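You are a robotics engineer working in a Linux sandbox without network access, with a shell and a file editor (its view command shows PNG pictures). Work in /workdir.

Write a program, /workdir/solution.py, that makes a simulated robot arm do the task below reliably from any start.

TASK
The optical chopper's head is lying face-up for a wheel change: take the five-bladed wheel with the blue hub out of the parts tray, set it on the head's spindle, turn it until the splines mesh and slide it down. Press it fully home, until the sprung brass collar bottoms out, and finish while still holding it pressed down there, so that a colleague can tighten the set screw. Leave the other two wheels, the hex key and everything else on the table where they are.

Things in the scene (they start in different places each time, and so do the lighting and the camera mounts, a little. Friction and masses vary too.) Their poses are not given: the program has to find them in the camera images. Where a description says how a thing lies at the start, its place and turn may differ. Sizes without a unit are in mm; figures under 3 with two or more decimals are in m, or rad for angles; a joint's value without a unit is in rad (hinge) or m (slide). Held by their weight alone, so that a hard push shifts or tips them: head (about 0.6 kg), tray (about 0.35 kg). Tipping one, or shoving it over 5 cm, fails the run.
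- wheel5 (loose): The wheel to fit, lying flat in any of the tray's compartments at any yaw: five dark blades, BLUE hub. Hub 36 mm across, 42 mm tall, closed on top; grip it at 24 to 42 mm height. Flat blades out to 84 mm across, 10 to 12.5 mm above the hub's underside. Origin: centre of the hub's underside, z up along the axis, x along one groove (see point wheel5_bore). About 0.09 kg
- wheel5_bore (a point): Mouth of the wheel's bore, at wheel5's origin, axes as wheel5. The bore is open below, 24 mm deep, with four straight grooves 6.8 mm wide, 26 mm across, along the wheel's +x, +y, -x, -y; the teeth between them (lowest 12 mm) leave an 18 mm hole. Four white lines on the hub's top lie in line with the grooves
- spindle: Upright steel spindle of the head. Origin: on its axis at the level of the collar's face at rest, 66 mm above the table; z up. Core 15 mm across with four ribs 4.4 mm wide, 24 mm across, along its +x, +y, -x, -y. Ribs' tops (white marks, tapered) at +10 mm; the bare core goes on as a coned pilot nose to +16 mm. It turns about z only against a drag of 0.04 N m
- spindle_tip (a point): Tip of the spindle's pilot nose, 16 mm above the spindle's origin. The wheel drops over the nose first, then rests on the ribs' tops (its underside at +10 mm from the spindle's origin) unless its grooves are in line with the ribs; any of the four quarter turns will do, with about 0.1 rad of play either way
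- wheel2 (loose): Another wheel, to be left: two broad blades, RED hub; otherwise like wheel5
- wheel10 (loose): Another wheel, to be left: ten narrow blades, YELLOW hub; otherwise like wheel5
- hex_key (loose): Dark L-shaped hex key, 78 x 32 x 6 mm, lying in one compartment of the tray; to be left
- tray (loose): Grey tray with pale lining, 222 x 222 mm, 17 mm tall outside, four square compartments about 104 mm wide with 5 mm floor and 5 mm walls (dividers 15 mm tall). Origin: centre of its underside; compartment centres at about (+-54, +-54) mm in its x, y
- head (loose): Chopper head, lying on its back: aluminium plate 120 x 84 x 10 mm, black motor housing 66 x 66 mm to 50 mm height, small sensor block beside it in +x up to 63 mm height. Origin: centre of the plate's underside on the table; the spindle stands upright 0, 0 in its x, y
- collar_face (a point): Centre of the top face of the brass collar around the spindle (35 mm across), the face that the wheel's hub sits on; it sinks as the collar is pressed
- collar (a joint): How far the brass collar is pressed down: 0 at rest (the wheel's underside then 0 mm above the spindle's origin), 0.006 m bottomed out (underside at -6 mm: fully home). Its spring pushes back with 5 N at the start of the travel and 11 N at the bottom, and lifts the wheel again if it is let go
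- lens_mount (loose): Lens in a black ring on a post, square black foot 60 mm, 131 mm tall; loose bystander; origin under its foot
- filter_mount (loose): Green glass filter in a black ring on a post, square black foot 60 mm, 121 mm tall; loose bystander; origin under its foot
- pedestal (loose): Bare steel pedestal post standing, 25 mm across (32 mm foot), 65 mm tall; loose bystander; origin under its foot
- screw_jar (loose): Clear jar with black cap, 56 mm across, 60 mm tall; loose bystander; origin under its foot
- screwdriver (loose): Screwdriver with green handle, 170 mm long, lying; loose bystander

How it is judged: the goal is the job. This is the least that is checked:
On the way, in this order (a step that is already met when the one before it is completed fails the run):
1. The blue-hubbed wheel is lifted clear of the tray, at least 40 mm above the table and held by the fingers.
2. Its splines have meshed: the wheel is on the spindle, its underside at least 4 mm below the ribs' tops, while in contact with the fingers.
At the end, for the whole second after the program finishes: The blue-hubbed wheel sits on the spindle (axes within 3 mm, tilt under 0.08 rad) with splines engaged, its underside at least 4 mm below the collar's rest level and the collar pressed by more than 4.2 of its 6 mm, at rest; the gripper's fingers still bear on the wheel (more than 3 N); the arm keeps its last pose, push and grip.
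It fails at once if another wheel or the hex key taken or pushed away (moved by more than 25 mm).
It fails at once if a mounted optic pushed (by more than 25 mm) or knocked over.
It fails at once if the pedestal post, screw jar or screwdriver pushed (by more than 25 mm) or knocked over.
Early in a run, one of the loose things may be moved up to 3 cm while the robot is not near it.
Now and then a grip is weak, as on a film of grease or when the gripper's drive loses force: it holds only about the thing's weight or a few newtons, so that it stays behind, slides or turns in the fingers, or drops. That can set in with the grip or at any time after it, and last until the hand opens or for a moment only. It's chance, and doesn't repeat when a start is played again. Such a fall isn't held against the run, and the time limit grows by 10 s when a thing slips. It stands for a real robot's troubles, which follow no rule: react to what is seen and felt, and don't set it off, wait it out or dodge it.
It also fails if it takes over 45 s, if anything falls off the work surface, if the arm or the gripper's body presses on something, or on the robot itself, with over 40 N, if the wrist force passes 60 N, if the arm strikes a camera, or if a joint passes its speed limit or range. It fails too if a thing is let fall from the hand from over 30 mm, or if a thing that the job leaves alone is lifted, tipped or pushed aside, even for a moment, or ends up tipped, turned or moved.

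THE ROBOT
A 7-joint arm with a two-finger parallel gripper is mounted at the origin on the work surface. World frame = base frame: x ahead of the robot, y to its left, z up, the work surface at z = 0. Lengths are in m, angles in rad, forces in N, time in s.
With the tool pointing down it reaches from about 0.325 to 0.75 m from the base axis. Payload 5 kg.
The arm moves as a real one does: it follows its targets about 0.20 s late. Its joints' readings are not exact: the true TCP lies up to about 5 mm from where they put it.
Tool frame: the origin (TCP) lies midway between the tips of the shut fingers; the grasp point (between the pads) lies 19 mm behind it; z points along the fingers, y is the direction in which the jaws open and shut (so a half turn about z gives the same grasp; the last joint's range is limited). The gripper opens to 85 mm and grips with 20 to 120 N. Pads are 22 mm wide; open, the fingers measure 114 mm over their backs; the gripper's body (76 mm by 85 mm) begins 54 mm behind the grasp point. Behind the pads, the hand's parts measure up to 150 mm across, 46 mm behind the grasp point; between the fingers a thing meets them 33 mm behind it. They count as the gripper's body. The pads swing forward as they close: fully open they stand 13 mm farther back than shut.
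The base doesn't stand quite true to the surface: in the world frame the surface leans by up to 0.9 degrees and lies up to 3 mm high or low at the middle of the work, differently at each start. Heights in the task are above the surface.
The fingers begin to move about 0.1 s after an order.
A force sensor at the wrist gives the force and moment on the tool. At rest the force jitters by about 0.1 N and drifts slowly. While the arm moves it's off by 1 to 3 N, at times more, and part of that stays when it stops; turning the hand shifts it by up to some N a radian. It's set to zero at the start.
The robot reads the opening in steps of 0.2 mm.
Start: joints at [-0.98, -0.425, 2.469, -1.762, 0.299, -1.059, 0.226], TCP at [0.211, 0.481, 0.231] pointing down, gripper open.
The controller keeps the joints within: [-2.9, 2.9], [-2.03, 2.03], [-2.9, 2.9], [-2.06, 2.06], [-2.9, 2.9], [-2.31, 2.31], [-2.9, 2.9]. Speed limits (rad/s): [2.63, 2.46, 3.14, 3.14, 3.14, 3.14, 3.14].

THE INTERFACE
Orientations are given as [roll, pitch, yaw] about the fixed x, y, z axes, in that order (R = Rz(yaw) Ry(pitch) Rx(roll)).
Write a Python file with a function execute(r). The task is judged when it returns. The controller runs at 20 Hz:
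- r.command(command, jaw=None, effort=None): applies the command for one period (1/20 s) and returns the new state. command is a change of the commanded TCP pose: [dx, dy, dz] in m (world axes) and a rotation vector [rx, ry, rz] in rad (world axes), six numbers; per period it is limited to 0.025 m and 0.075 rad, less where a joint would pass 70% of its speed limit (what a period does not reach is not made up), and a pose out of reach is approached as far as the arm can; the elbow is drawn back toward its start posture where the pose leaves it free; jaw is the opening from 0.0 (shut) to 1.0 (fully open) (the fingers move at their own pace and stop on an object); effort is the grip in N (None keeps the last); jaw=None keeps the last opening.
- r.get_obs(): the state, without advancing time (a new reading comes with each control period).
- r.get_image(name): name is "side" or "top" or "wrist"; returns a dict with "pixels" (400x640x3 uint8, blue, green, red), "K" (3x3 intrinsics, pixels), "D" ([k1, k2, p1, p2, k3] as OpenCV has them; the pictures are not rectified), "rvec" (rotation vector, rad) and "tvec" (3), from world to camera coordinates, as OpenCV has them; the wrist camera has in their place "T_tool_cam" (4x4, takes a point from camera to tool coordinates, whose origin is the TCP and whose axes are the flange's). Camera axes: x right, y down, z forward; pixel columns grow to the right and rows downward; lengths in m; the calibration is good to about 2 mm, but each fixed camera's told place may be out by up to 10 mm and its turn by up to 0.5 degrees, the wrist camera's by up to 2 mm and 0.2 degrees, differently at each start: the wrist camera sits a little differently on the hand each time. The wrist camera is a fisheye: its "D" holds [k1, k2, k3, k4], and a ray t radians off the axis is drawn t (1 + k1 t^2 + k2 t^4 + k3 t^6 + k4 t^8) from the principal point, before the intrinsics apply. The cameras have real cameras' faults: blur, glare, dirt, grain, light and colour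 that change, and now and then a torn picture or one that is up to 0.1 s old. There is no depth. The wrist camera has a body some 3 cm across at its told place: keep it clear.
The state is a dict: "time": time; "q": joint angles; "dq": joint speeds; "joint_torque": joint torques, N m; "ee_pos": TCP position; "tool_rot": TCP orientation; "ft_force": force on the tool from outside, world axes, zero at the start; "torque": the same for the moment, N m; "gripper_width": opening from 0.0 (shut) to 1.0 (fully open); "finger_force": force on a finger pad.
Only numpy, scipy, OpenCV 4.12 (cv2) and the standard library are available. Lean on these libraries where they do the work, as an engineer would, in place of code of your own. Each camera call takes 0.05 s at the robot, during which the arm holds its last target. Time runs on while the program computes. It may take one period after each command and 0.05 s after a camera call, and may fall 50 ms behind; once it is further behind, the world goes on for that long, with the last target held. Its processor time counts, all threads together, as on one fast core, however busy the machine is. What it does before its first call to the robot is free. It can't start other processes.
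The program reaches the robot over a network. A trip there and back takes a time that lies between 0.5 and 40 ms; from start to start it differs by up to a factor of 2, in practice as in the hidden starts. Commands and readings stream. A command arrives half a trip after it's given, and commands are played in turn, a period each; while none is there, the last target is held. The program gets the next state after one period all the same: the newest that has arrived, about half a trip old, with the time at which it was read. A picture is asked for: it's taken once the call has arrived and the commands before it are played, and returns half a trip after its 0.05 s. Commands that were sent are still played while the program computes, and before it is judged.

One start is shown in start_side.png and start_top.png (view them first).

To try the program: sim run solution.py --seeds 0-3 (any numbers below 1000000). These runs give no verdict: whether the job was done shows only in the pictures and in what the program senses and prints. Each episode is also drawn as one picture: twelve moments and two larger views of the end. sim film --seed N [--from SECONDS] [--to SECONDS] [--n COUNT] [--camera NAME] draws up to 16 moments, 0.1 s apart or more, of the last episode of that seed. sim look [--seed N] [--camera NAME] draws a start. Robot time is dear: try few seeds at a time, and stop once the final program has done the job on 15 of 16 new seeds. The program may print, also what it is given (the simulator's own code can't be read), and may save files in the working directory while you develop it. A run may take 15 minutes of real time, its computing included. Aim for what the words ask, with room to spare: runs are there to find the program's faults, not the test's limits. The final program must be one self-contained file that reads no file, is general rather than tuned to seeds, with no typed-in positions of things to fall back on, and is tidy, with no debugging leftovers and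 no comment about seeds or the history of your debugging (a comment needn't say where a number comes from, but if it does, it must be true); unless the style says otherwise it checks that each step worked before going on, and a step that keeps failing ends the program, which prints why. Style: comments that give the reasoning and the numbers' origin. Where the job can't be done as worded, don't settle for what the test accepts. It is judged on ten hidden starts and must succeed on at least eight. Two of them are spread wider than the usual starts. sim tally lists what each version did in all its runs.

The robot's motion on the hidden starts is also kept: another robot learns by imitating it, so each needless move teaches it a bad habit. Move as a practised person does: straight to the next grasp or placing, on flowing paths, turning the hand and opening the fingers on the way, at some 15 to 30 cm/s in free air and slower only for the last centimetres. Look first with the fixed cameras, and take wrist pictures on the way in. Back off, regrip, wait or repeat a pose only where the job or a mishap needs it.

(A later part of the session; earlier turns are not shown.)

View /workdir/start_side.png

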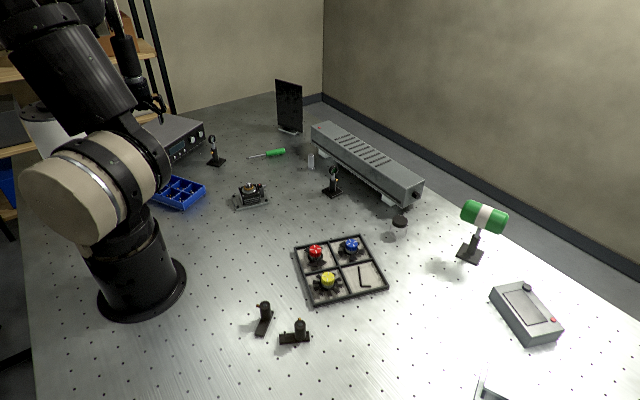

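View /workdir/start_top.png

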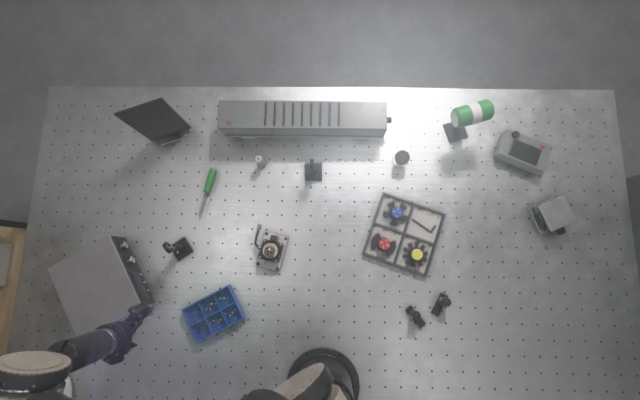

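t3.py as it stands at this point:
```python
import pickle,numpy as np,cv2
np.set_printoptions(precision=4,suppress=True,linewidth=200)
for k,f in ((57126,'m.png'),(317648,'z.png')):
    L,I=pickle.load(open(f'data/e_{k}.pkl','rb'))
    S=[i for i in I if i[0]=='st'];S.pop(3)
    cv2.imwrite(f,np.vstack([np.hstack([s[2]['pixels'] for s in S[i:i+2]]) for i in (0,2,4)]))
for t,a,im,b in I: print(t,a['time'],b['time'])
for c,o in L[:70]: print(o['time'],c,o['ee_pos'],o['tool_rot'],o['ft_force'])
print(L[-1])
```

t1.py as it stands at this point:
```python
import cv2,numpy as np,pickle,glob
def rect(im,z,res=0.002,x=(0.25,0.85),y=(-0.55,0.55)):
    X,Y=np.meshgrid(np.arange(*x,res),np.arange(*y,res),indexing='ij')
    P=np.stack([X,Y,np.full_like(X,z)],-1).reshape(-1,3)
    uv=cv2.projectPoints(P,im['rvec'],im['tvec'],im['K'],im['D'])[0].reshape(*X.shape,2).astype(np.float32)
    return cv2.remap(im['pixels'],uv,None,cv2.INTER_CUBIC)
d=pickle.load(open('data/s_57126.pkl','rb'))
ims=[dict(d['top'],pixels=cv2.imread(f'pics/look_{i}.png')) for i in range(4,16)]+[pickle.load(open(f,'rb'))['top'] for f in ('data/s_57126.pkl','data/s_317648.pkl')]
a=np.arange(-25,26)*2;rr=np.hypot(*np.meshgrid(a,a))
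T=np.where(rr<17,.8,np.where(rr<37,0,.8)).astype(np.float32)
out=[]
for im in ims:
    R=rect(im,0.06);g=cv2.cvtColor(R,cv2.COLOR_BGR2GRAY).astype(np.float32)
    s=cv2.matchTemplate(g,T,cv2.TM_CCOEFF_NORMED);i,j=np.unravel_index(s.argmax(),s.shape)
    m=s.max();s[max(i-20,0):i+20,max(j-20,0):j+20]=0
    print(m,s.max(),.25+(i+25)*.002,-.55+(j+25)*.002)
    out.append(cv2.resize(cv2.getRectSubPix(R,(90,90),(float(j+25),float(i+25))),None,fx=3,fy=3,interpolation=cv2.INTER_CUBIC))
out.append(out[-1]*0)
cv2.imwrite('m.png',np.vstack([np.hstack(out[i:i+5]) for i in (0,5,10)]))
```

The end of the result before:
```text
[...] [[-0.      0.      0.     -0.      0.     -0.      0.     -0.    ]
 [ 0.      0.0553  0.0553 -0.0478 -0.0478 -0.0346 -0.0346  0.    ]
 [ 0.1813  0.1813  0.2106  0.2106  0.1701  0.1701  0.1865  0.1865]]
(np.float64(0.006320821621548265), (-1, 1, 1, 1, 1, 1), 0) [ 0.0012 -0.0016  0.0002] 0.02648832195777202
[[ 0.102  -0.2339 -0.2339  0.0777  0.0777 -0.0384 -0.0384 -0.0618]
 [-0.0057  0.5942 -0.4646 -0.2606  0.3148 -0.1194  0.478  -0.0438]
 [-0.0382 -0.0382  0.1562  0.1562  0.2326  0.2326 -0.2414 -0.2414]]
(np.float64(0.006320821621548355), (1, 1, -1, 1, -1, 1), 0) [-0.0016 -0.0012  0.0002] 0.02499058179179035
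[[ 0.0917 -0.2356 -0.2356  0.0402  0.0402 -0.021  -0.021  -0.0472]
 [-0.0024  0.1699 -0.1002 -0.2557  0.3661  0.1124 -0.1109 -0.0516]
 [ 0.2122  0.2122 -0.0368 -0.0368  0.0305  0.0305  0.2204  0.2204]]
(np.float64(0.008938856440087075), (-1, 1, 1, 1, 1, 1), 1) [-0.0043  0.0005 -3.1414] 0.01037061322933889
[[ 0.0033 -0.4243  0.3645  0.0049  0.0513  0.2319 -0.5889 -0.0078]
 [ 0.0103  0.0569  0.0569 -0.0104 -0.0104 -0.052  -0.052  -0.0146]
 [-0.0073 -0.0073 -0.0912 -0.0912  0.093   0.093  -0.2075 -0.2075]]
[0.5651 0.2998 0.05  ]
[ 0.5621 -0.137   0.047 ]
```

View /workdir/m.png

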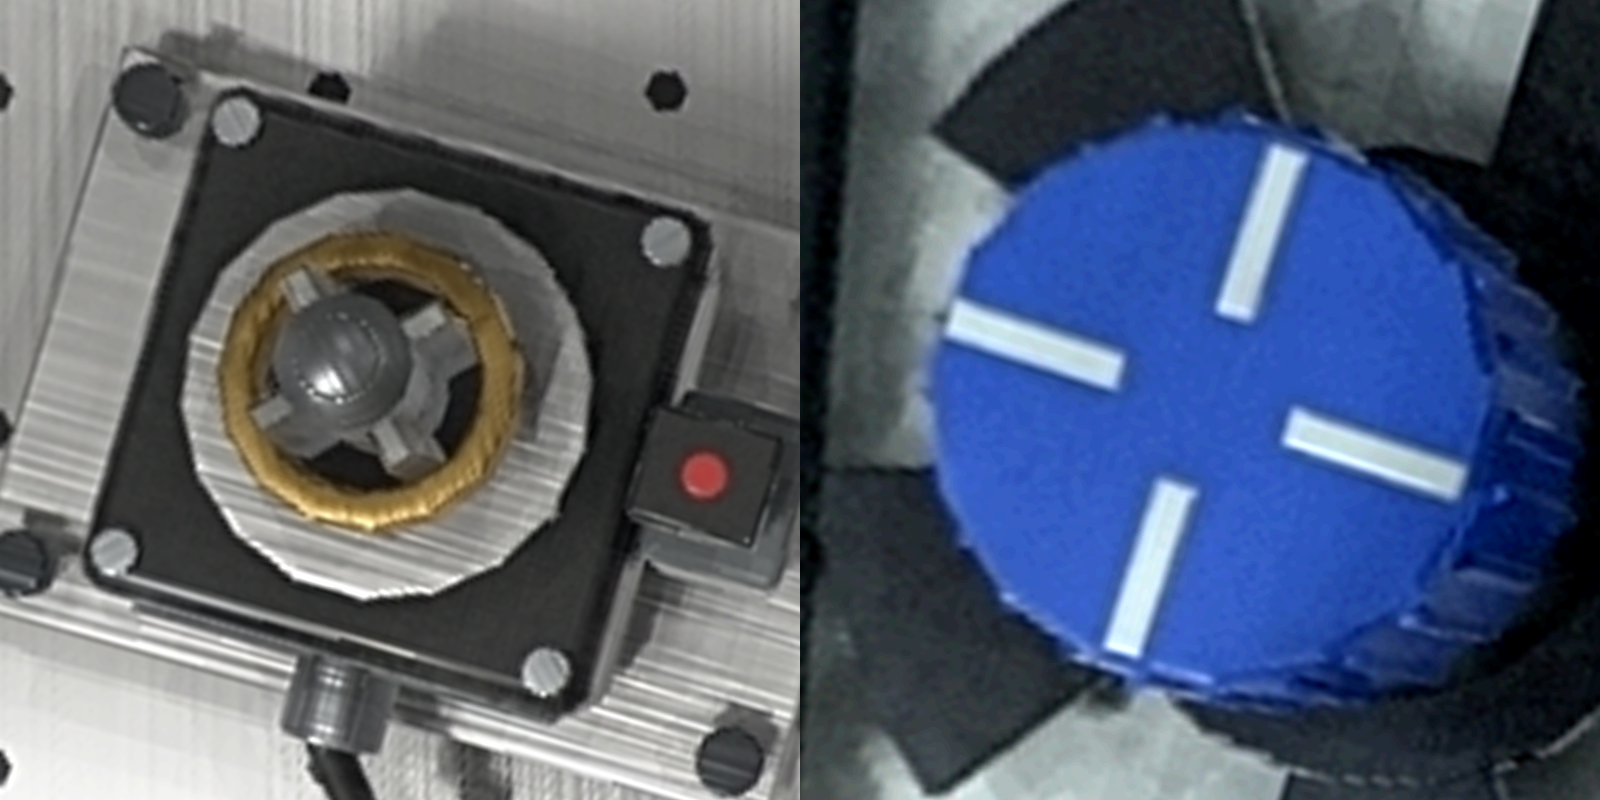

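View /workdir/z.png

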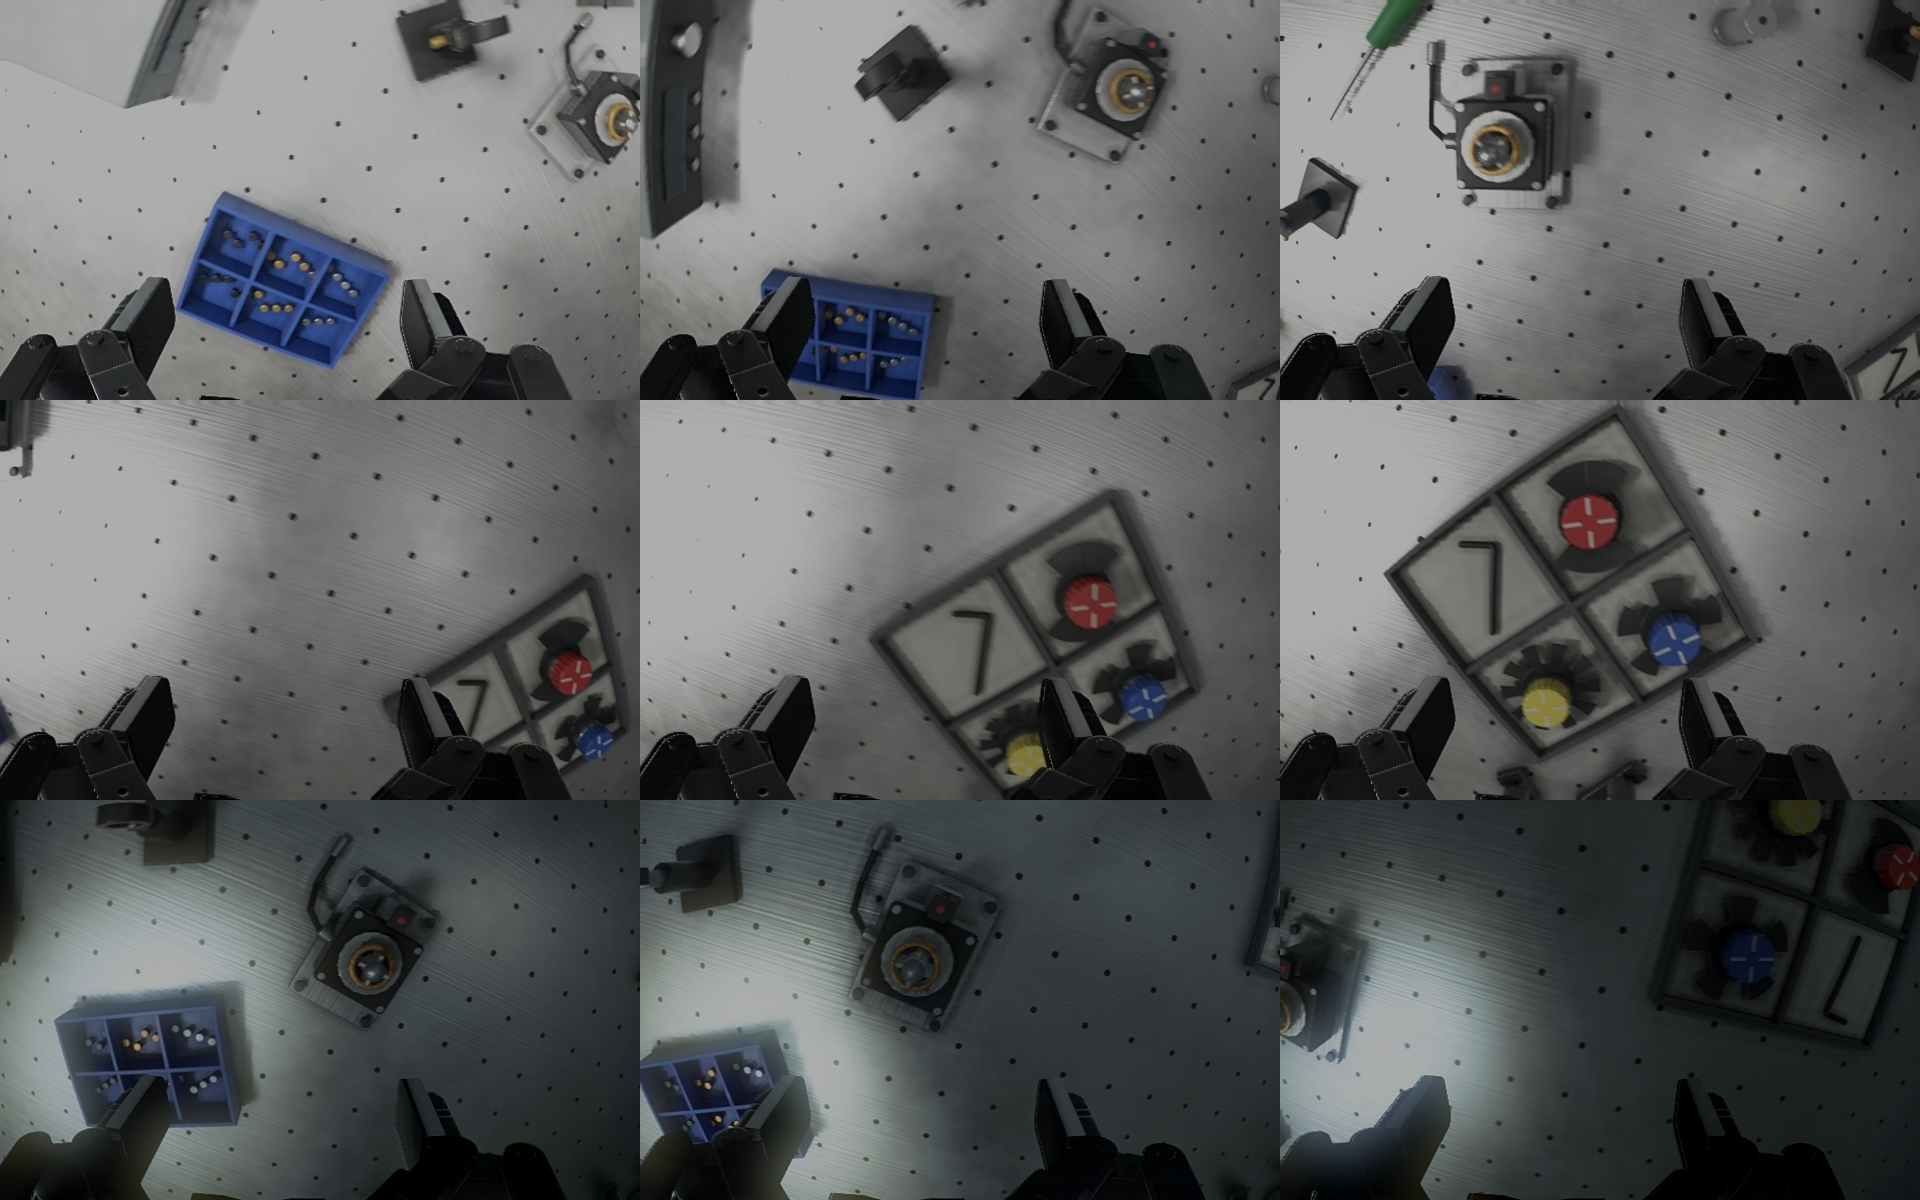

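```bash
cd /workdir; cat > part_vision.py <<'E'
import cv2
import numpy as np
from scipy.spatial.transform import Rotation

cv2.setNumThreads(1)  # all threads' time is charged, so more of them gain nothing

# ---- Sizes from the task description (m) ----
HUB_RADIUS, HUB_HEIGHT = 0.018, 0.042
BLADE_RADIUS, BLADE_TOP = 0.042, 0.0125
TRAY_HALF, TRAY_FLOOR, TRAY_RIM = 0.111, 0.005, 0.016
COLLAR_HEIGHT, COLLAR_RADIUS = 0.066, 0.0175
NOSE_TIP, RIB_TOP, COLLAR_TRAVEL = 0.016, 0.010, 0.006  # from the collar's face at rest
TALLEST_BYSTANDER = 0.131

# ---- Landmarks measured in wrist pictures (m) ----
LINE_INNER, LINE_OUTER, LINE_WIDTH = 0.0055, 0.0168, 0.0023  # white lines on the hub
SCREW_PITCH, SCREW_RADIUS = 0.056, 0.0028  # four pale screws round the housing's top
SCREW_DROP = 0.015                         # their heads lie this far below the collar's face
BOSS_RADIUS = 0.025                        # pale disc under the collar
COLLAR_INNER = 0.013

UP = np.array([0.0, 0.0, 1.0])
QUARTER = np.pi / 2


def wrap(angle, period=2 * np.pi):
    """The equivalent of an angle that is nearest to zero."""
    return (angle + period / 2) % period - period / 2


def median_angle(angles, period):
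    """The one of the angles that lies closest to all the others."""
    angles = np.asarray(angles)
    return angles[np.abs(wrap(angles[:, None] - angles, period)).sum(1).argmin()]


# ======================================================================================
# Vision. Every picture is first resampled on a level plane at the height of what is
# sought. There things have their true size and shape, so drawn templates match them.
# ======================================================================================

class View:
    """A picture together with the pose of the camera that took it."""

    def __init__(self, image, tool_pos=None, tool_rot=None):
        self.pixels = image["pixels"]
        self.K, self.D = np.asarray(image["K"], float), np.asarray(image["D"], float)
        self.tool_pos, self.tool_rot = tool_pos, tool_rot
        if tool_pos is None:
            self.lens = cv2
            self.R = Rotation.from_rotvec(image["rvec"]).as_matrix().T
            self.eye = -self.R @ image["tvec"]
        else:
            self.lens = cv2.fisheye
            mount = np.asarray(image["T_tool_cam"])
            self.R = tool_rot.as_matrix() @ mount[:3, :3]
            self.eye = tool_pos + tool_rot.as_matrix() @ mount[:3, 3]

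    def along_ray(self, point, height):
        """Where the line of sight through a point meets a level plane."""
        return self.eye + (point - self.eye) * (height - self.eye[2]) / (point[2] - self.eye[2])


class Patch:
    """A square of a level plane as a view shows it: columns along world x, rows along y."""

    def __init__(self, view, centre, half, step):
        self.centre, self.step, self.mid = np.array(centre, float), step, round(half / step)
        to_camera = view.R.T @ np.column_stack([[step, 0, 0], [0, step, 0], self.point((0, 0)) - view.eye])
        size = 2 * self.mid + 1
        maps = view.lens.initUndistortRectifyMap(view.K, view.D, np.linalg.inv(to_camera), np.eye(3),
                                                 (size, size), cv2.CV_32FC1)
        self.bgr = cv2.remap(view.pixels, *maps, cv2.INTER_LINEAR).astype(np.float32)
        self.grey = cv2.cvtColor(self.bgr, cv2.COLOR_BGR2GRAY)

    def point(self, pixel):
        return self.centre + np.append((np.asarray(pixel) - self.mid) * self.step, 0)

    def tints(self):
        """How blue and how brassy each pixel is, whatever the light's strength and colour."""
        # The scene is mostly grey, so its median is the light's colour.
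        light = np.median(self.bgr[::4, ::4].reshape(-1, 3), axis=0) + 20
        b, g, r = cv2.split(self.bgr * (light.mean() / light))
        level = np.maximum(b, r) + 15  # the constant keeps grain in the dark from counting
        return np.maximum(b - np.maximum(r, g), 0) / level, np.maximum(np.minimum(r - g, g - b), 0) / level


def draw(shape, half, step):
    """A square template of shape(x, y), anti-aliased by drawing it three times finer."""
    size = 2 * round(half / step) + 1
    axis = (np.arange(3 * size) - (3 * size - 1) / 2) * step / 3
    fine = shape(*np.meshgrid(axis, axis)).astype(np.float32)
    return cv2.resize(fine, (size, size), interpolation=cv2.INTER_AREA)


def turned(shape, yaw):
    c, s = np.cos(yaw), np.sin(yaw)
    return lambda x, y: shape(c * x + s * y, c * y - s * x)


def ring(inner, outer):
    return lambda x, y: (np.hypot(x, y) >= inner) & (np.hypot(x, y) < outer)


def hub_lines(x, y):
    along, across = np.maximum(abs(x), abs(y)), np.minimum(abs(x), abs(y))
    return (along > LINE_INNER) & (along < LINE_OUTER) & (across < LINE_WIDTH / 2)


def tray_walls(x, y):
    outer, inner = np.maximum(abs(x), abs(y)), np.minimum(abs(x), abs(y))
    return (outer < TRAY_HALF) & ((outer > TRAY_HALF - 0.006) | (inner < 0.003))


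def housing_top(x, y):
    """Black 66 mm square with the pale boss in it, on a pale ground."""
    radius = np.hypot(x, y)
    return np.select([radius < COLLAR_INNER, radius < BOSS_RADIUS, np.maximum(abs(x), abs(y)) < 0.033],
                     [0.6, 1.0, 0.0], 0.6)


def spot_filter(inner, outer, surround, step):
    """Kernel for the mean over a ring less the mean over the rest of a wider disc."""
    spot = draw(ring(inner, outer), surround, step)
    rest = draw(ring(0, surround), surround, step) - spot
    return spot / spot.sum() - rest / rest.sum()


def correlate(image, template):
    """Normalised correlation, indexed by the pixel under the template's centre."""
    return np.pad(cv2.matchTemplate(image, template, cv2.TM_CCOEFF_NORMED), template.shape[0] // 2)


def peak(score):
    _, value, _, pixel = cv2.minMaxLoc(score)
    return value, np.array(pixel)


# Patch steps (m), each near the size of a pixel of the camera that it is used with.
MAP_STEP, COARSE_STEP, FINE_STEP = 0.003, 0.001, 0.0004
QUARTER_YAWS = np.arange(9) * QUARTER / 9
HOUSINGS = [draw(turned(housing_top, yaw), 0.036, MAP_STEP) for yaw in QUARTER_YAWS[::2]]
CROSSES = [cv2.GaussianBlur(draw(turned(hub_lines, yaw), 0.013, COARSE_STEP), (0, 0), 0.7) for yaw in QUARTER_YAWS]
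LINES = draw(hub_lines, 0.02, FINE_STEP)
LINES_MASK = (draw(ring(0, LINE_OUTER - 0.001), 0.02, FINE_STEP) > 0.5).astype(np.uint8)
SCREW = cv2.GaussianBlur(draw(ring(0, SCREW_RADIUS), 0.004, FINE_STEP), (0, 0), 1.0)
FAR_HUB = spot_filter(0, HUB_RADIUS, 0.045, MAP_STEP)
FAR_COLLAR = spot_filter(0, COLLAR_RADIUS, 0.035, MAP_STEP)
NEAR_HUB = spot_filter(0, HUB_RADIUS, 0.035, COARSE_STEP)
NEAR_COLLAR = spot_filter(COLLAR_INNER, COLLAR_RADIUS, 0.025, COARSE_STEP)


def table_patch(view, height):
    """All of the table that the arm can reach in front of itself (0.75 m), and a margin."""
    return Patch(view, [0.45, 0, height], 0.66, MAP_STEP)


def agreed_peak(patch, top_score, side_score, allowed=True):
    """The place within reach that both fixed cameras favour; either may be smudged there."""
    x, y = np.meshgrid(*[(np.arange(2 * patch.mid + 1) - patch.mid) * patch.step + c for c in patch.centre[:2]])
    mask = (np.hypot(x, y) > 0.3) & (np.hypot(x, y) < 0.8) & (x > 0) & (allowed(x, y) if callable(allowed) else True)
    slack = np.ones((17, 17), np.uint8)  # their calibrations can disagree by some 25 mm
    value, pixel = peak((top_score + cv2.dilate(side_score, slack)) * mask)
    return value, patch.point(pixel)


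def survey_hub(top, side):
    """Centre of the blue hub's top to some 15 mm, or None."""
    # Blue in the surround counts treble against a place, which rules out large blue things.
    kernel = np.where(FAR_HUB > 0, FAR_HUB, 3 * FAR_HUB)
    patches = [table_patch(view, TRAY_FLOOR + HUB_HEIGHT) for view in (top, side)]
    scores = [np.maximum(cv2.filter2D(patch.tints()[0], -1, kernel), 0) for patch in patches]
    value, point = agreed_peak(patches[0], *scores)
    dbg('survey_hub', value, point)
    return point if value > 0.1 else None


def survey_tray(top, hub):
    """Centre and yaw (modulo a quarter turn) of the tray round the hub, from its dark walls."""
    patch = Patch(top, [hub[0], hub[1], TRAY_RIM], 0.26, MAP_STEP)
    thin_dark = cv2.morphologyEx(np.log(patch.grey + 10), cv2.MORPH_BLACKHAT, np.ones((5, 5), np.uint8))
    walls = cv2.GaussianBlur(draw(tray_walls, 0.16, MAP_STEP), (0, 0), 1.0)
    mid = walls.shape[0] // 2
    fits = []
    for degrees in range(0, 90, 6):
        template = cv2.warpAffine(walls, cv2.getRotationMatrix2D((mid, mid), -degrees, 1), walls.shape)
        fits.append((*peak(correlate(thin_dark, template)), np.radians(degrees)))
    value, pixel, yaw = max(fits, key=lambda fit: fit[0])
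    dbg('survey_tray', value, patch.point(pixel), yaw)
    return patch.point(pixel), yaw


def survey_spindle(top, side, tray, tray_yaw):
    """The spindle's origin to some 15 mm, from the housing's pattern and the collar's brass."""
    above, oblique = table_patch(top, COLLAR_HEIGHT), table_patch(side, COLLAR_HEIGHT)
    pattern = np.max([correlate(above.grey, housing) for housing in HOUSINGS], axis=0)
    brass = [np.clip(cv2.filter2D(patch.tints()[1], -1, FAR_COLLAR) * 10, 0, 0.3) for patch in (above, oblique)]
    # The tray is left out because the yellow wheel looks much like the head from afar.
    outside = turned(lambda x, y: np.maximum(abs(x), abs(y)) > TRAY_HALF, tray_yaw)
    value, point = agreed_peak(above, pattern + brass[0], brass[1], lambda x, y: outside(x - tray[0], y - tray[1]))
    dbg('survey_spindle', value, point)
    return point if value > 0.6 else None


def measure_hub(view, guess, search):
    """The blue hub in a wrist view: (centre of its top, its axis, a groove's direction) or None."""
    wide = Patch(view, guess, search + 0.03, COARSE_STEP)
    blueness, pixel = peak(cv2.filter2D(wide.tints()[0], -1, NEAR_HUB))
    if blueness < 0.05:
        return None
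    # The white lines stand out best from the blue in the red channel.
    near = Patch(view, wide.point(pixel), 0.025, COARSE_STEP)
    fits = [(*peak(correlate(near.bgr[..., 2], cross)), yaw) for cross, yaw in zip(CROSSES, QUARTER_YAWS)]
    _, pixel, yaw = max(fits, key=lambda fit: fit[0])
    fine = Patch(view, near.point(pixel), 0.02, FINE_STEP)
    warp = cv2.getRotationMatrix2D((fine.mid, fine.mid), np.degrees(yaw), 1).astype(np.float32)
    try:
        match, warp = cv2.findTransformECC(fine.bgr[..., 2].copy(), LINES, warp, cv2.MOTION_AFFINE,
                                           (cv2.TERM_CRITERIA_COUNT | cv2.TERM_CRITERIA_EPS, 25, 1e-4), LINES_MASK, 5)
    except cv2.error:  # raised when the alignment diverges
        return None
    dbg('ecc', blueness, match)
    if match < 0.75:
        return None
    model = 0.011 * np.array([[1.0, 0, 0], [0, 1, 0], [-1, 0, 0], [0, -1, 0]])
    pixels = cv2.transform(model[None, :, :2] / FINE_STEP + fine.mid, cv2.invertAffineTransform(warp))[0]
    seen = np.array([fine.point(pixel) for pixel in pixels])
    rays = (seen - view.eye) @ view.R
    rvec = cv2.Rodrigues(view.R.T @ Rotation.from_rotvec(yaw * UP).as_matrix())[0]
    rvec, tvec = cv2.solvePnPRefineVVS(model, rays[:, :2] / rays[:, 2:], np.eye(3), None, rvec, rays.mean(0)[:, None].copy())
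    axes = view.R @ cv2.Rodrigues(rvec)[0]
    dbg('level', level_fit(view, model[:, 0] + 1j * model[:, 1], seen))
    return view.eye + view.R @ tvec.ravel(), axes[:, 2], axes[:, 0]


def level_fit(view, model, seen):
    """Origin, yaw and worst misfit of a level pattern (complex x + iy) seen at points of a patch.

    The pattern's apparent size gives its distance, so the patch's height need not be right.
    """
    design = np.column_stack([np.ones(len(model)), model])
    flat = seen[:, 0] + 1j * seen[:, 1]
    origin, gain = np.linalg.lstsq(design, flat, rcond=None)[0]
    point = view.eye + (np.array([origin.real, origin.imag, seen[0, 2]]) - view.eye) / abs(gain)
    return point, np.angle(gain), abs(origin + gain * model - flat).max()


def measure_spindle(view, guess, search):
    """The spindle's origin from a wrist view, or None: the brass ring finds it, the screws fix it."""
    wide = Patch(view, guess, search + 0.025, COARSE_STEP)
    brass, pixel = peak(cv2.filter2D(wide.tints()[1], -1, NEAR_COLLAR))
    if brass < 0.01:
        return None
    fine = Patch(view, wide.point(pixel) - SCREW_DROP * UP, 0.05, FINE_STEP)
    dots = correlate(fine.grey, SCREW)
    slack = round(0.004 / FINE_STEP)  # how far a screw may lie from where the ring puts it
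    model = SCREW_PITCH / 2 * np.array([1 + 1j, -1 + 1j, -1 - 1j, 1 - 1j])
    places = np.exp(1j * np.radians(np.arange(0, 90, 2)))[:, None] * model / FINE_STEP
    cols, rows = (np.rint(part).astype(int) + fine.mid for part in (places.real, places.imag))
    nearby = cv2.dilate(dots, np.ones((2 * slack - 3,) * 2, np.uint8))
    best = (nearby[rows, cols] ** 3).sum(1).argmax()
    found, seen, vals = [], [], []
    for screw, col, row in zip(model, cols[best], rows[best]):
        match, pixel = peak(dots[row - slack:row + slack + 1, col - slack:col + slack + 1])
        u, v = pixel + [col - slack, row - slack]
        vals.append(round(match, 2)) #DBG
        if match > 0.7:
            weights = cv2.moments(np.maximum(dots[v - 4:v + 5, u - 4:u + 5] - 0.7 * match, 0))
            found.append(screw)
            seen.append(fine.point([u - 4 + weights["m10"] / weights["m00"], v - 4 + weights["m01"] / weights["m00"]]))
    dbg('ring', brass, wide.point(pixel), vals)
    if len(found) < 3:
        return None
    point, _, misfit = level_fit(view, np.array(found), np.array(seen))
    dbg('misfit', misfit)
    return point + SCREW_DROP * UP if misfit < 0.0006 else None


def measure_ribs(view, spindle):
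    """Yaw of the spindle's ribs (modulo a quarter turn) from their white marks, or None."""
    patch = Patch(view, spindle + RIB_TOP * UP, 0.014, FINE_STEP)
    # In the blue channel the brass behind the ribs is dark. One row for each degree.
    polar = cv2.warpPolar(patch.bgr[..., 0], (patch.mid, 360), (patch.mid, patch.mid), patch.mid, cv2.INTER_LINEAR)
    around = polar[:, round(0.0085 / FINE_STEP):round(0.0115 / FINE_STEP)].mean(1)
    # Keep what repeats four times a turn and is as narrow as a mark: harmonics 4, 8 and 12.
    spectrum = np.fft.rfft(around.reshape(4, 90).mean(0))
    profile = np.fft.irfft(np.append(0, spectrum[1:4]), 90)
    dbg('ribs', profile.max() / around.mean(), profile.argmax())
    return np.radians(profile.argmax()) if profile.max() > 0.1 * around.mean() else None
E
cat > t6.py <<'E'
import pickle,time,numpy as np
np.set_printoptions(precision=4,suppress=True,linewidth=200,legacy='1.25')
def dbg(*a): print('   ',*[round(x,4) if isinstance(x,float) else x for x in a],end='')
exec(open('part_vision.py').read())
for k in (57126,317648):
    d=pickle.load(open(f'data/s_{k}.pkl','rb'));t=time.process_time()
    top,side=View(d['top']),View(d['side'])
    hub=survey_hub(top,side);tr=survey_tray(top,hub);sp=survey_spindle(top,side,*tr);print(time.process_time()-t)
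    L,I=pickle.load(open(f'data/e_{k}.pkl','rb'))
    for tag,a,im,b in I:
        f=(b['time']-.05-a['time'])/(b['time']-a['time'])
        Ra,Rb=[Rotation.from_euler('xyz',o['tool_rot']) for o in (a,b)]
        v=View(im,a['ee_pos']+f*(b['ee_pos']-a['ee_pos']),(Rb*Ra.inv())**f*Ra);t=time.process_time()
        print(tag,v.tool_pos,(b['ee_pos']-a['ee_pos'])/(b['time']-a['time']),end='')
        if a['time']<6.7:
            m=measure_spindle(v,sp,.05)
            if m is not None: measure_ribs(v,m)
        else: m=measure_hub(v,hub,.05)
        print('\n      =>',m,round(time.process_time()-t,3))
d=pickle.load(open('data/s_57126.pkl','rb'))
for i in [2]+list(range(4,16)):
    top=View(dict(d['top'],pixels=cv2.imread(f'pics/look_{i}.png')));side=View(dict(d['side'],pixels=d['side']['pixels']*0))
    hub=survey_hub(top,side)
    if hub is None: print();continue
    tr=survey_tray(top,hub);sp=survey_spindle(top,side,*tr);print()
E
python3 t6.py
```

```text
    survey_hub 0.5395 [ 0.447 -0.357  0.047]    survey_tray 0.5569 [ 0.441 -0.282  0.016] 0.8378    survey_spindle 0.947 [0.573 0.318 0.066]0.2048595919999998
mv [0.226  0.4736 0.231 ] [ 0.1396 -0.0645 -0.0052]
      => None 0.006
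mv [0.3082 0.4379 0.2289] [ 0.271  -0.1226 -0.0067]    ring 0.0625 [0.498 0.246 0.066] [0.87, 0.86, 0.45, 0.34]
      => None 0.013
mv [0.4247 0.3849 0.2262] [ 0.2946 -0.144  -0.0126]    ring 0.0963 [0.512 0.261 0.066] [0.85, 0.89, 0.65, 0.68]
      => None 0.012
mv [0.5292 0.3348 0.222 ] [ 0.1929 -0.1072 -0.017 ]    ring 0.1082 [0.511 0.259 0.066] [0.93, 0.82, 0.83, 0.93]    misfit 0.0005    ribs 0.9633 60
      => [0.5615 0.3161 0.0631] 0.01
st [0.569  0.3176 0.2206] [ 0.0006 -0.0013 -0.001 ]    ring 0.1023 [0.509 0.261 0.066] [0.93, 0.87, 0.82, 0.95]    misfit 0.0002    ribs 1.0844 60
      => [0.5593 0.3177 0.0622] 0.008
st [0.5302 0.3167 0.1506] [-0.0004 -0.0016 -0.0016]    ring 0.1198 [0.511 0.26  0.066] [0.94, 0.76, 0.85, 0.92]    misfit 0.0001    ribs 0.7378 59
      => [0.5636 0.2994 0.0638] 0.01
st [0.5698 0.3178 0.1171] [0.0005 0.0098 0.0081]    ring 0.1067 [0.506 0.256 0.066] [0.93, 0.82, 0.83, 0.9]    misfit 0.0002    ribs 1.0207 60
      => [0.5628 0.2994 0.0659] 0.01
st [0.5711 0.317  0.1734] [0.0037 0.0075 0.1442]    ring 0.1048 [0.506 0.256 0.066] [0.94, 0.91, 0.93, 0.94]    misfit 0.0003    ribs 1.0025 60
      => [0.5623 0.2998 0.0631] 0.009
mv [0.5671 0.3052 0.1856] [-0.0319 -0.1301 -0.0213]    ring 0.1057 [0.506 0.255 0.066] [0.95, 0.91, 0.91, 0.95]    misfit 0.0004    ribs 1.0476 60
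      => [0.562  0.2998 0.0625] 0.008
mv [0.5544 0.2382 0.1851] [-0.0596 -0.3238 -0.0113]    ring 0.0953 [0.506 0.256 0.066] [0.82, 0.56, 0.83, 0.93]    misfit 0.001
      => None 0.008
mv [0.5331 0.1189 0.1834] [-0.0788 -0.4385 -0.0158]    ring 0.0612 [0.502 0.258 0.066] [0.85, 0.45, 0.72, 0.89]    misfit 0.0014
      => None 0.007
mv [ 0.5072 -0.0281  0.1805] [-0.0789 -0.4645 -0.0135]    ecc 0.2611 0.6858
      => None 0.02
mv [ 0.4821 -0.1688  0.1769] [-0.073  -0.4144 -0.0103]    ecc 0.2596 0.8241    level (array([ 0.4569, -0.3283,  0.088 ]), 0.7496663543686978, 0.0009380754763874785)
      => (array([ 0.4507, -0.3386,  0.0741]), array([0.1785, 0.0764, 0.981 ]), array([ 0.7458,  0.6398, -0.1855])) 0.021
mv [ 0.4582 -0.2861  0.1732] [-0.0551 -0.2752  0.0003]    ecc 0.2826 0.9384    level (array([ 0.4467, -0.3548,  0.0695]), 0.744141701110389, 0.0002752450137556986)
      => (array([ 0.4446, -0.3566,  0.0638]), array([0.0894, 0.0574, 0.9943]), array([ 0.7335,  0.6715, -0.1047])) 0.02
st [ 0.4449 -0.3531  0.17  ] [ 0.012  -0.0048  0.0241]    ecc 0.2906 0.9957    level (array([ 0.4394, -0.3631,  0.0483]), 0.7580974795005967, 0.0001175358600993559)
      => (array([ 0.4389, -0.3632,  0.0469]), array([0.024 , 0.0626, 0.9978]), array([ 0.7191,  0.6922, -0.0607])) 0.017
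st [ 0.4458 -0.3543  0.0921] [0.0111 0.001  0.0127]    ecc 0.2371 0.9757    level (array([ 0.44  , -0.3638,  0.0488]), 0.7577370190396134, 4.213270545373748e-05)
      => (array([ 0.44  , -0.3638,  0.0489]), array([ 0.0017, -0.0158,  0.9999]), array([0.7289, 0.6845, 0.0096])) 0.017
st [ 0.4455 -0.3546  0.0565] [0.0119 0.0011 0.0117]    ecc 0.2577 0.955    level (array([ 0.4398, -0.3643,  0.0479]), 0.7582256346072178, 9.38991676620767e-05)
      => (array([ 0.4392, -0.3645,  0.0469]), array([0.0186, 0.0232, 0.9996]), array([ 0.7222,  0.6911, -0.0295])) 0.016
    survey_hub 0.4643 [ 0.555 -0.129  0.047]    survey_tray 0.6023 [ 0.615 -0.177  0.016] 0.1047    survey_spindle 1.0896 [0.393 0.222 0.066]0.16451610799999994
mv [0.2195 0.4682 0.23  ] [ 0.0664 -0.0909  0.0003]    ring 0.0806 [0.328 0.148 0.066] [0.92, 0.47, 0.86, 0.9]    misfit 0.0007
      => None 0.011
mv [0.2604 0.411  0.2282] [ 0.1316 -0.183  -0.0043]    ring 0.0909 [0.326 0.15  0.066] [0.95, 0.46, 0.29, 0.94]
      => None 0.01
mv [0.3165 0.3316 0.2252] [ 0.1385 -0.1961 -0.0074]    ring 0.1189 [0.322 0.156 0.066] [0.95, 0.61, 0.49, 0.93]
      => None 0.01
mv [0.3688 0.2571 0.2213] [ 0.0962 -0.1433 -0.0069]    ring 0.1379 [0.32  0.16  0.066] [0.94, 0.87, 0.89, 0.95]    misfit 0.0005    ribs 1.323 87
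      => [0.3939 0.2107 0.057 ] 0.011
st [0.3895 0.227  0.2202] [ 0.0002 -0.     -0.    ]    ring 0.1338 [0.322 0.159 0.066] [0.92, 0.92, 0.98, 0.98]    misfit 0.0001    ribs 1.606 88
      => [0.4165 0.2037 0.0575] 0.011
st [0.3515 0.2244 0.1521] [-0.0153  0.0565  0.0332]    ring 0.1474 [0.321 0.16  0.066] [0.97, 0.92, 0.91, 0.96]    misfit 0.0004    ribs 0.6686 88
      => [0.419  0.2058 0.0602] 0.012
st [0.3906 0.2257 0.1179] [ 0.0002  0.0037 -0.0019]    ring 0.149 [0.32  0.163 0.066] [0.89, 0.77, 0.9, 0.94]    misfit 0.0002    ribs 0.6897 87
      => [0.4183 0.205  0.0615] 0.012
st [0.3915 0.2274 0.1755] [0.0001 0.0049 0.1327]    ring 0.1471 [0.321 0.164 0.066] [0.91, 0.88, 0.95, 0.97]    misfit 0.0001    ribs 0.8736 87
      => [0.418  0.2055 0.0603] 0.011
mv [0.3927 0.2212 0.191 ] [ 0.0348 -0.0648  0.0024]    ring 0.143 [0.32  0.162 0.066] [0.91, 0.9, 0.97, 0.98]    misfit 0.0003    ribs 1.0094 87
      => [0.4183 0.2052 0.0591] 0.011
mv [0.4101 0.1853 0.1901] [ 0.0766 -0.1614 -0.0097]    ring 0.1355 [0.32  0.161 0.066] [0.77, 0.91, 0.98, 0.96]    misfit 0.0005    ribs 0.5066 87
      => [0.4181 0.206  0.06  ] 0.011
mv [0.4398 0.1209 0.1863] [ 0.106  -0.2214 -0.0147]    ring 0.051 [0.321 0.161 0.066] [0.45, 0.42, 0.95, 0.77]
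      => None 0.009
mv [0.4754 0.0448 0.1819] [ 0.1113 -0.2381 -0.0177]    ecc 0.2685 0.9362    level (array([ 0.563 , -0.1239,  0.0685]), 0.3043702935870516, 0.0003872170857961119)
      => (array([ 0.5631, -0.1268,  0.0644]), array([-0.0841,  0.0477,  0.9953]), array([0.9424, 0.3283, 0.0639])) 0.02
mv [ 0.5092 -0.0289  0.1777] [ 0.0969 -0.2068 -0.0178]    ecc 0.2715 0.9618    level (array([ 0.5645, -0.1297,  0.0638]), 0.3029479440317546, 0.00029400136649580387)
      => (array([ 0.5647, -0.1288,  0.0658]), array([-0.1069, -0.0006,  0.9943]), array([0.9417, 0.3207, 0.1014])) 0.017
mv [ 0.5367 -0.0896  0.1745] [ 0.0639 -0.139  -0.0146]    ecc 0.2828 0.9866    level (array([ 0.5644, -0.1346,  0.0556]), 0.3064939318710926, 0.00014975484379787312)
      => (array([ 0.5651, -0.1339,  0.0589]), array([-0.0645, -0.0432,  0.997 ]), array([0.9502, 0.3026, 0.0746])) 0.017
st [ 0.5545 -0.1219  0.1731] [ 0.0024 -0.0005  0.0021]    ecc 0.2952 0.9957    level (array([ 0.5625, -0.1361,  0.0474]), 0.31499861237374016, 0.00010564151175907502)
      => (array([ 0.5619, -0.1363,  0.0449]), array([0.0743, 0.0194, 0.997 ]), array([ 0.9482,  0.3082, -0.0766])) 0.016
st [ 0.5544 -0.1228  0.0937] [0.0041 0.0059 0.0029]    ecc 0.3 0.9934    level (array([ 0.562 , -0.137 ,  0.0461]), 0.3162781315550341, 8.270460490858198e-05)
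      => (array([ 0.5625, -0.1368,  0.0475]), array([-0.0302, -0.0184,  0.9994]), array([0.9503, 0.3093, 0.0344])) 0.017
st [ 0.554  -0.1232  0.0581] [0.0067 0.0076 0.0061]    ecc 0.2886 0.9892    level (array([ 0.5621, -0.1373,  0.0469]), 0.31760055638081036, 8.845313566101996e-05)
      => (array([ 0.5615, -0.1375,  0.0457]), array([0.0333, 0.0011, 0.9994]), array([ 0.9502,  0.3099, -0.032 ])) 0.016
    survey_hub 0.2254 [ 0.564 -0.225  0.047]    survey_tray 0.4224 [ 0.633 -0.264  0.016] 0.3142    survey_spindle 0.7433 [0.552 0.273 0.066]
    survey_hub 0.2187 [ 0.432 -0.234  0.047]    survey_tray 0.4341 [ 0.483 -0.183  0.016] 1.4661    survey_spindle 0.7593 [0.534 0.123 0.066]
    survey_hub 0.2207 [ 0.618 -0.123  0.047]    survey_tray 0.4603 [ 0.549 -0.156  0.016] 1.2566    survey_spindle 1.0509 [0.537 0.12  0.066]
    survey_hub 0.2174 [ 0.585 -0.045  0.047]    survey_tray 0.5423 [ 0.528 -0.093  0.016] 0.0    survey_spindle 0.8819 [0.6   0.18  0.066]
    survey_hub 0.2124 [ 0.642 -0.186  0.047]    survey_tray 0.4661 [ 0.606 -0.126  0.016] 1.4661    survey_spindle 0.8902 [0.54  0.285 0.066]
    survey_hub 0.2373 [ 0.417 -0.255  0.047]    survey_tray 0.6327 [ 0.489 -0.243  0.016] 0.9425    survey_spindle 0.9193 [0.618 0.183 0.066]
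    survey_hub 0.2395 [ 0.6   -0.075  0.047]    survey_tray 0.5764 [ 0.543 -0.12   0.016] 0.0    survey_spindle 1.0099 [0.621 0.078 0.066]
    survey_hub 0.2051 [ 0.639 -0.129  0.047]    survey_tray 0.4799 [ 0.624 -0.204  0.016] 0.5236    survey_spindle 0.8949 [0.489 0.282 0.066]
    survey_hub 0.2063 [ 0.726 -0.108  0.047]    survey_tray 0.5416 [ 0.693 -0.174  0.016] 0.2094    survey_spindle 1.0411 [0.639 0.126 0.066]
    survey_hub 0.0644 [ 0.453 -0.198  0.047]
    survey_hub 0.2284 [ 0.426 -0.144  0.047]    survey_tray 0.5797 [ 0.462 -0.072  0.016] 0.3142    survey_spindle 1.0916 [0.525 0.219 0.066]
    survey_hub 0.2015 [ 0.492 -0.189  0.047]    survey_tray 0.5819 [ 0.537 -0.255  0.016] 1.3614    survey_spindle 0.7678 [0.54  0.156 0.066]
    survey_hub 0.1845 [ 0.585 -0.222  0.047]    survey_tray 0.5696 [ 0.636 -0.165  0.016] 0.1047    survey_spindle 0.9293 [0.69  0.15  0.066]
```

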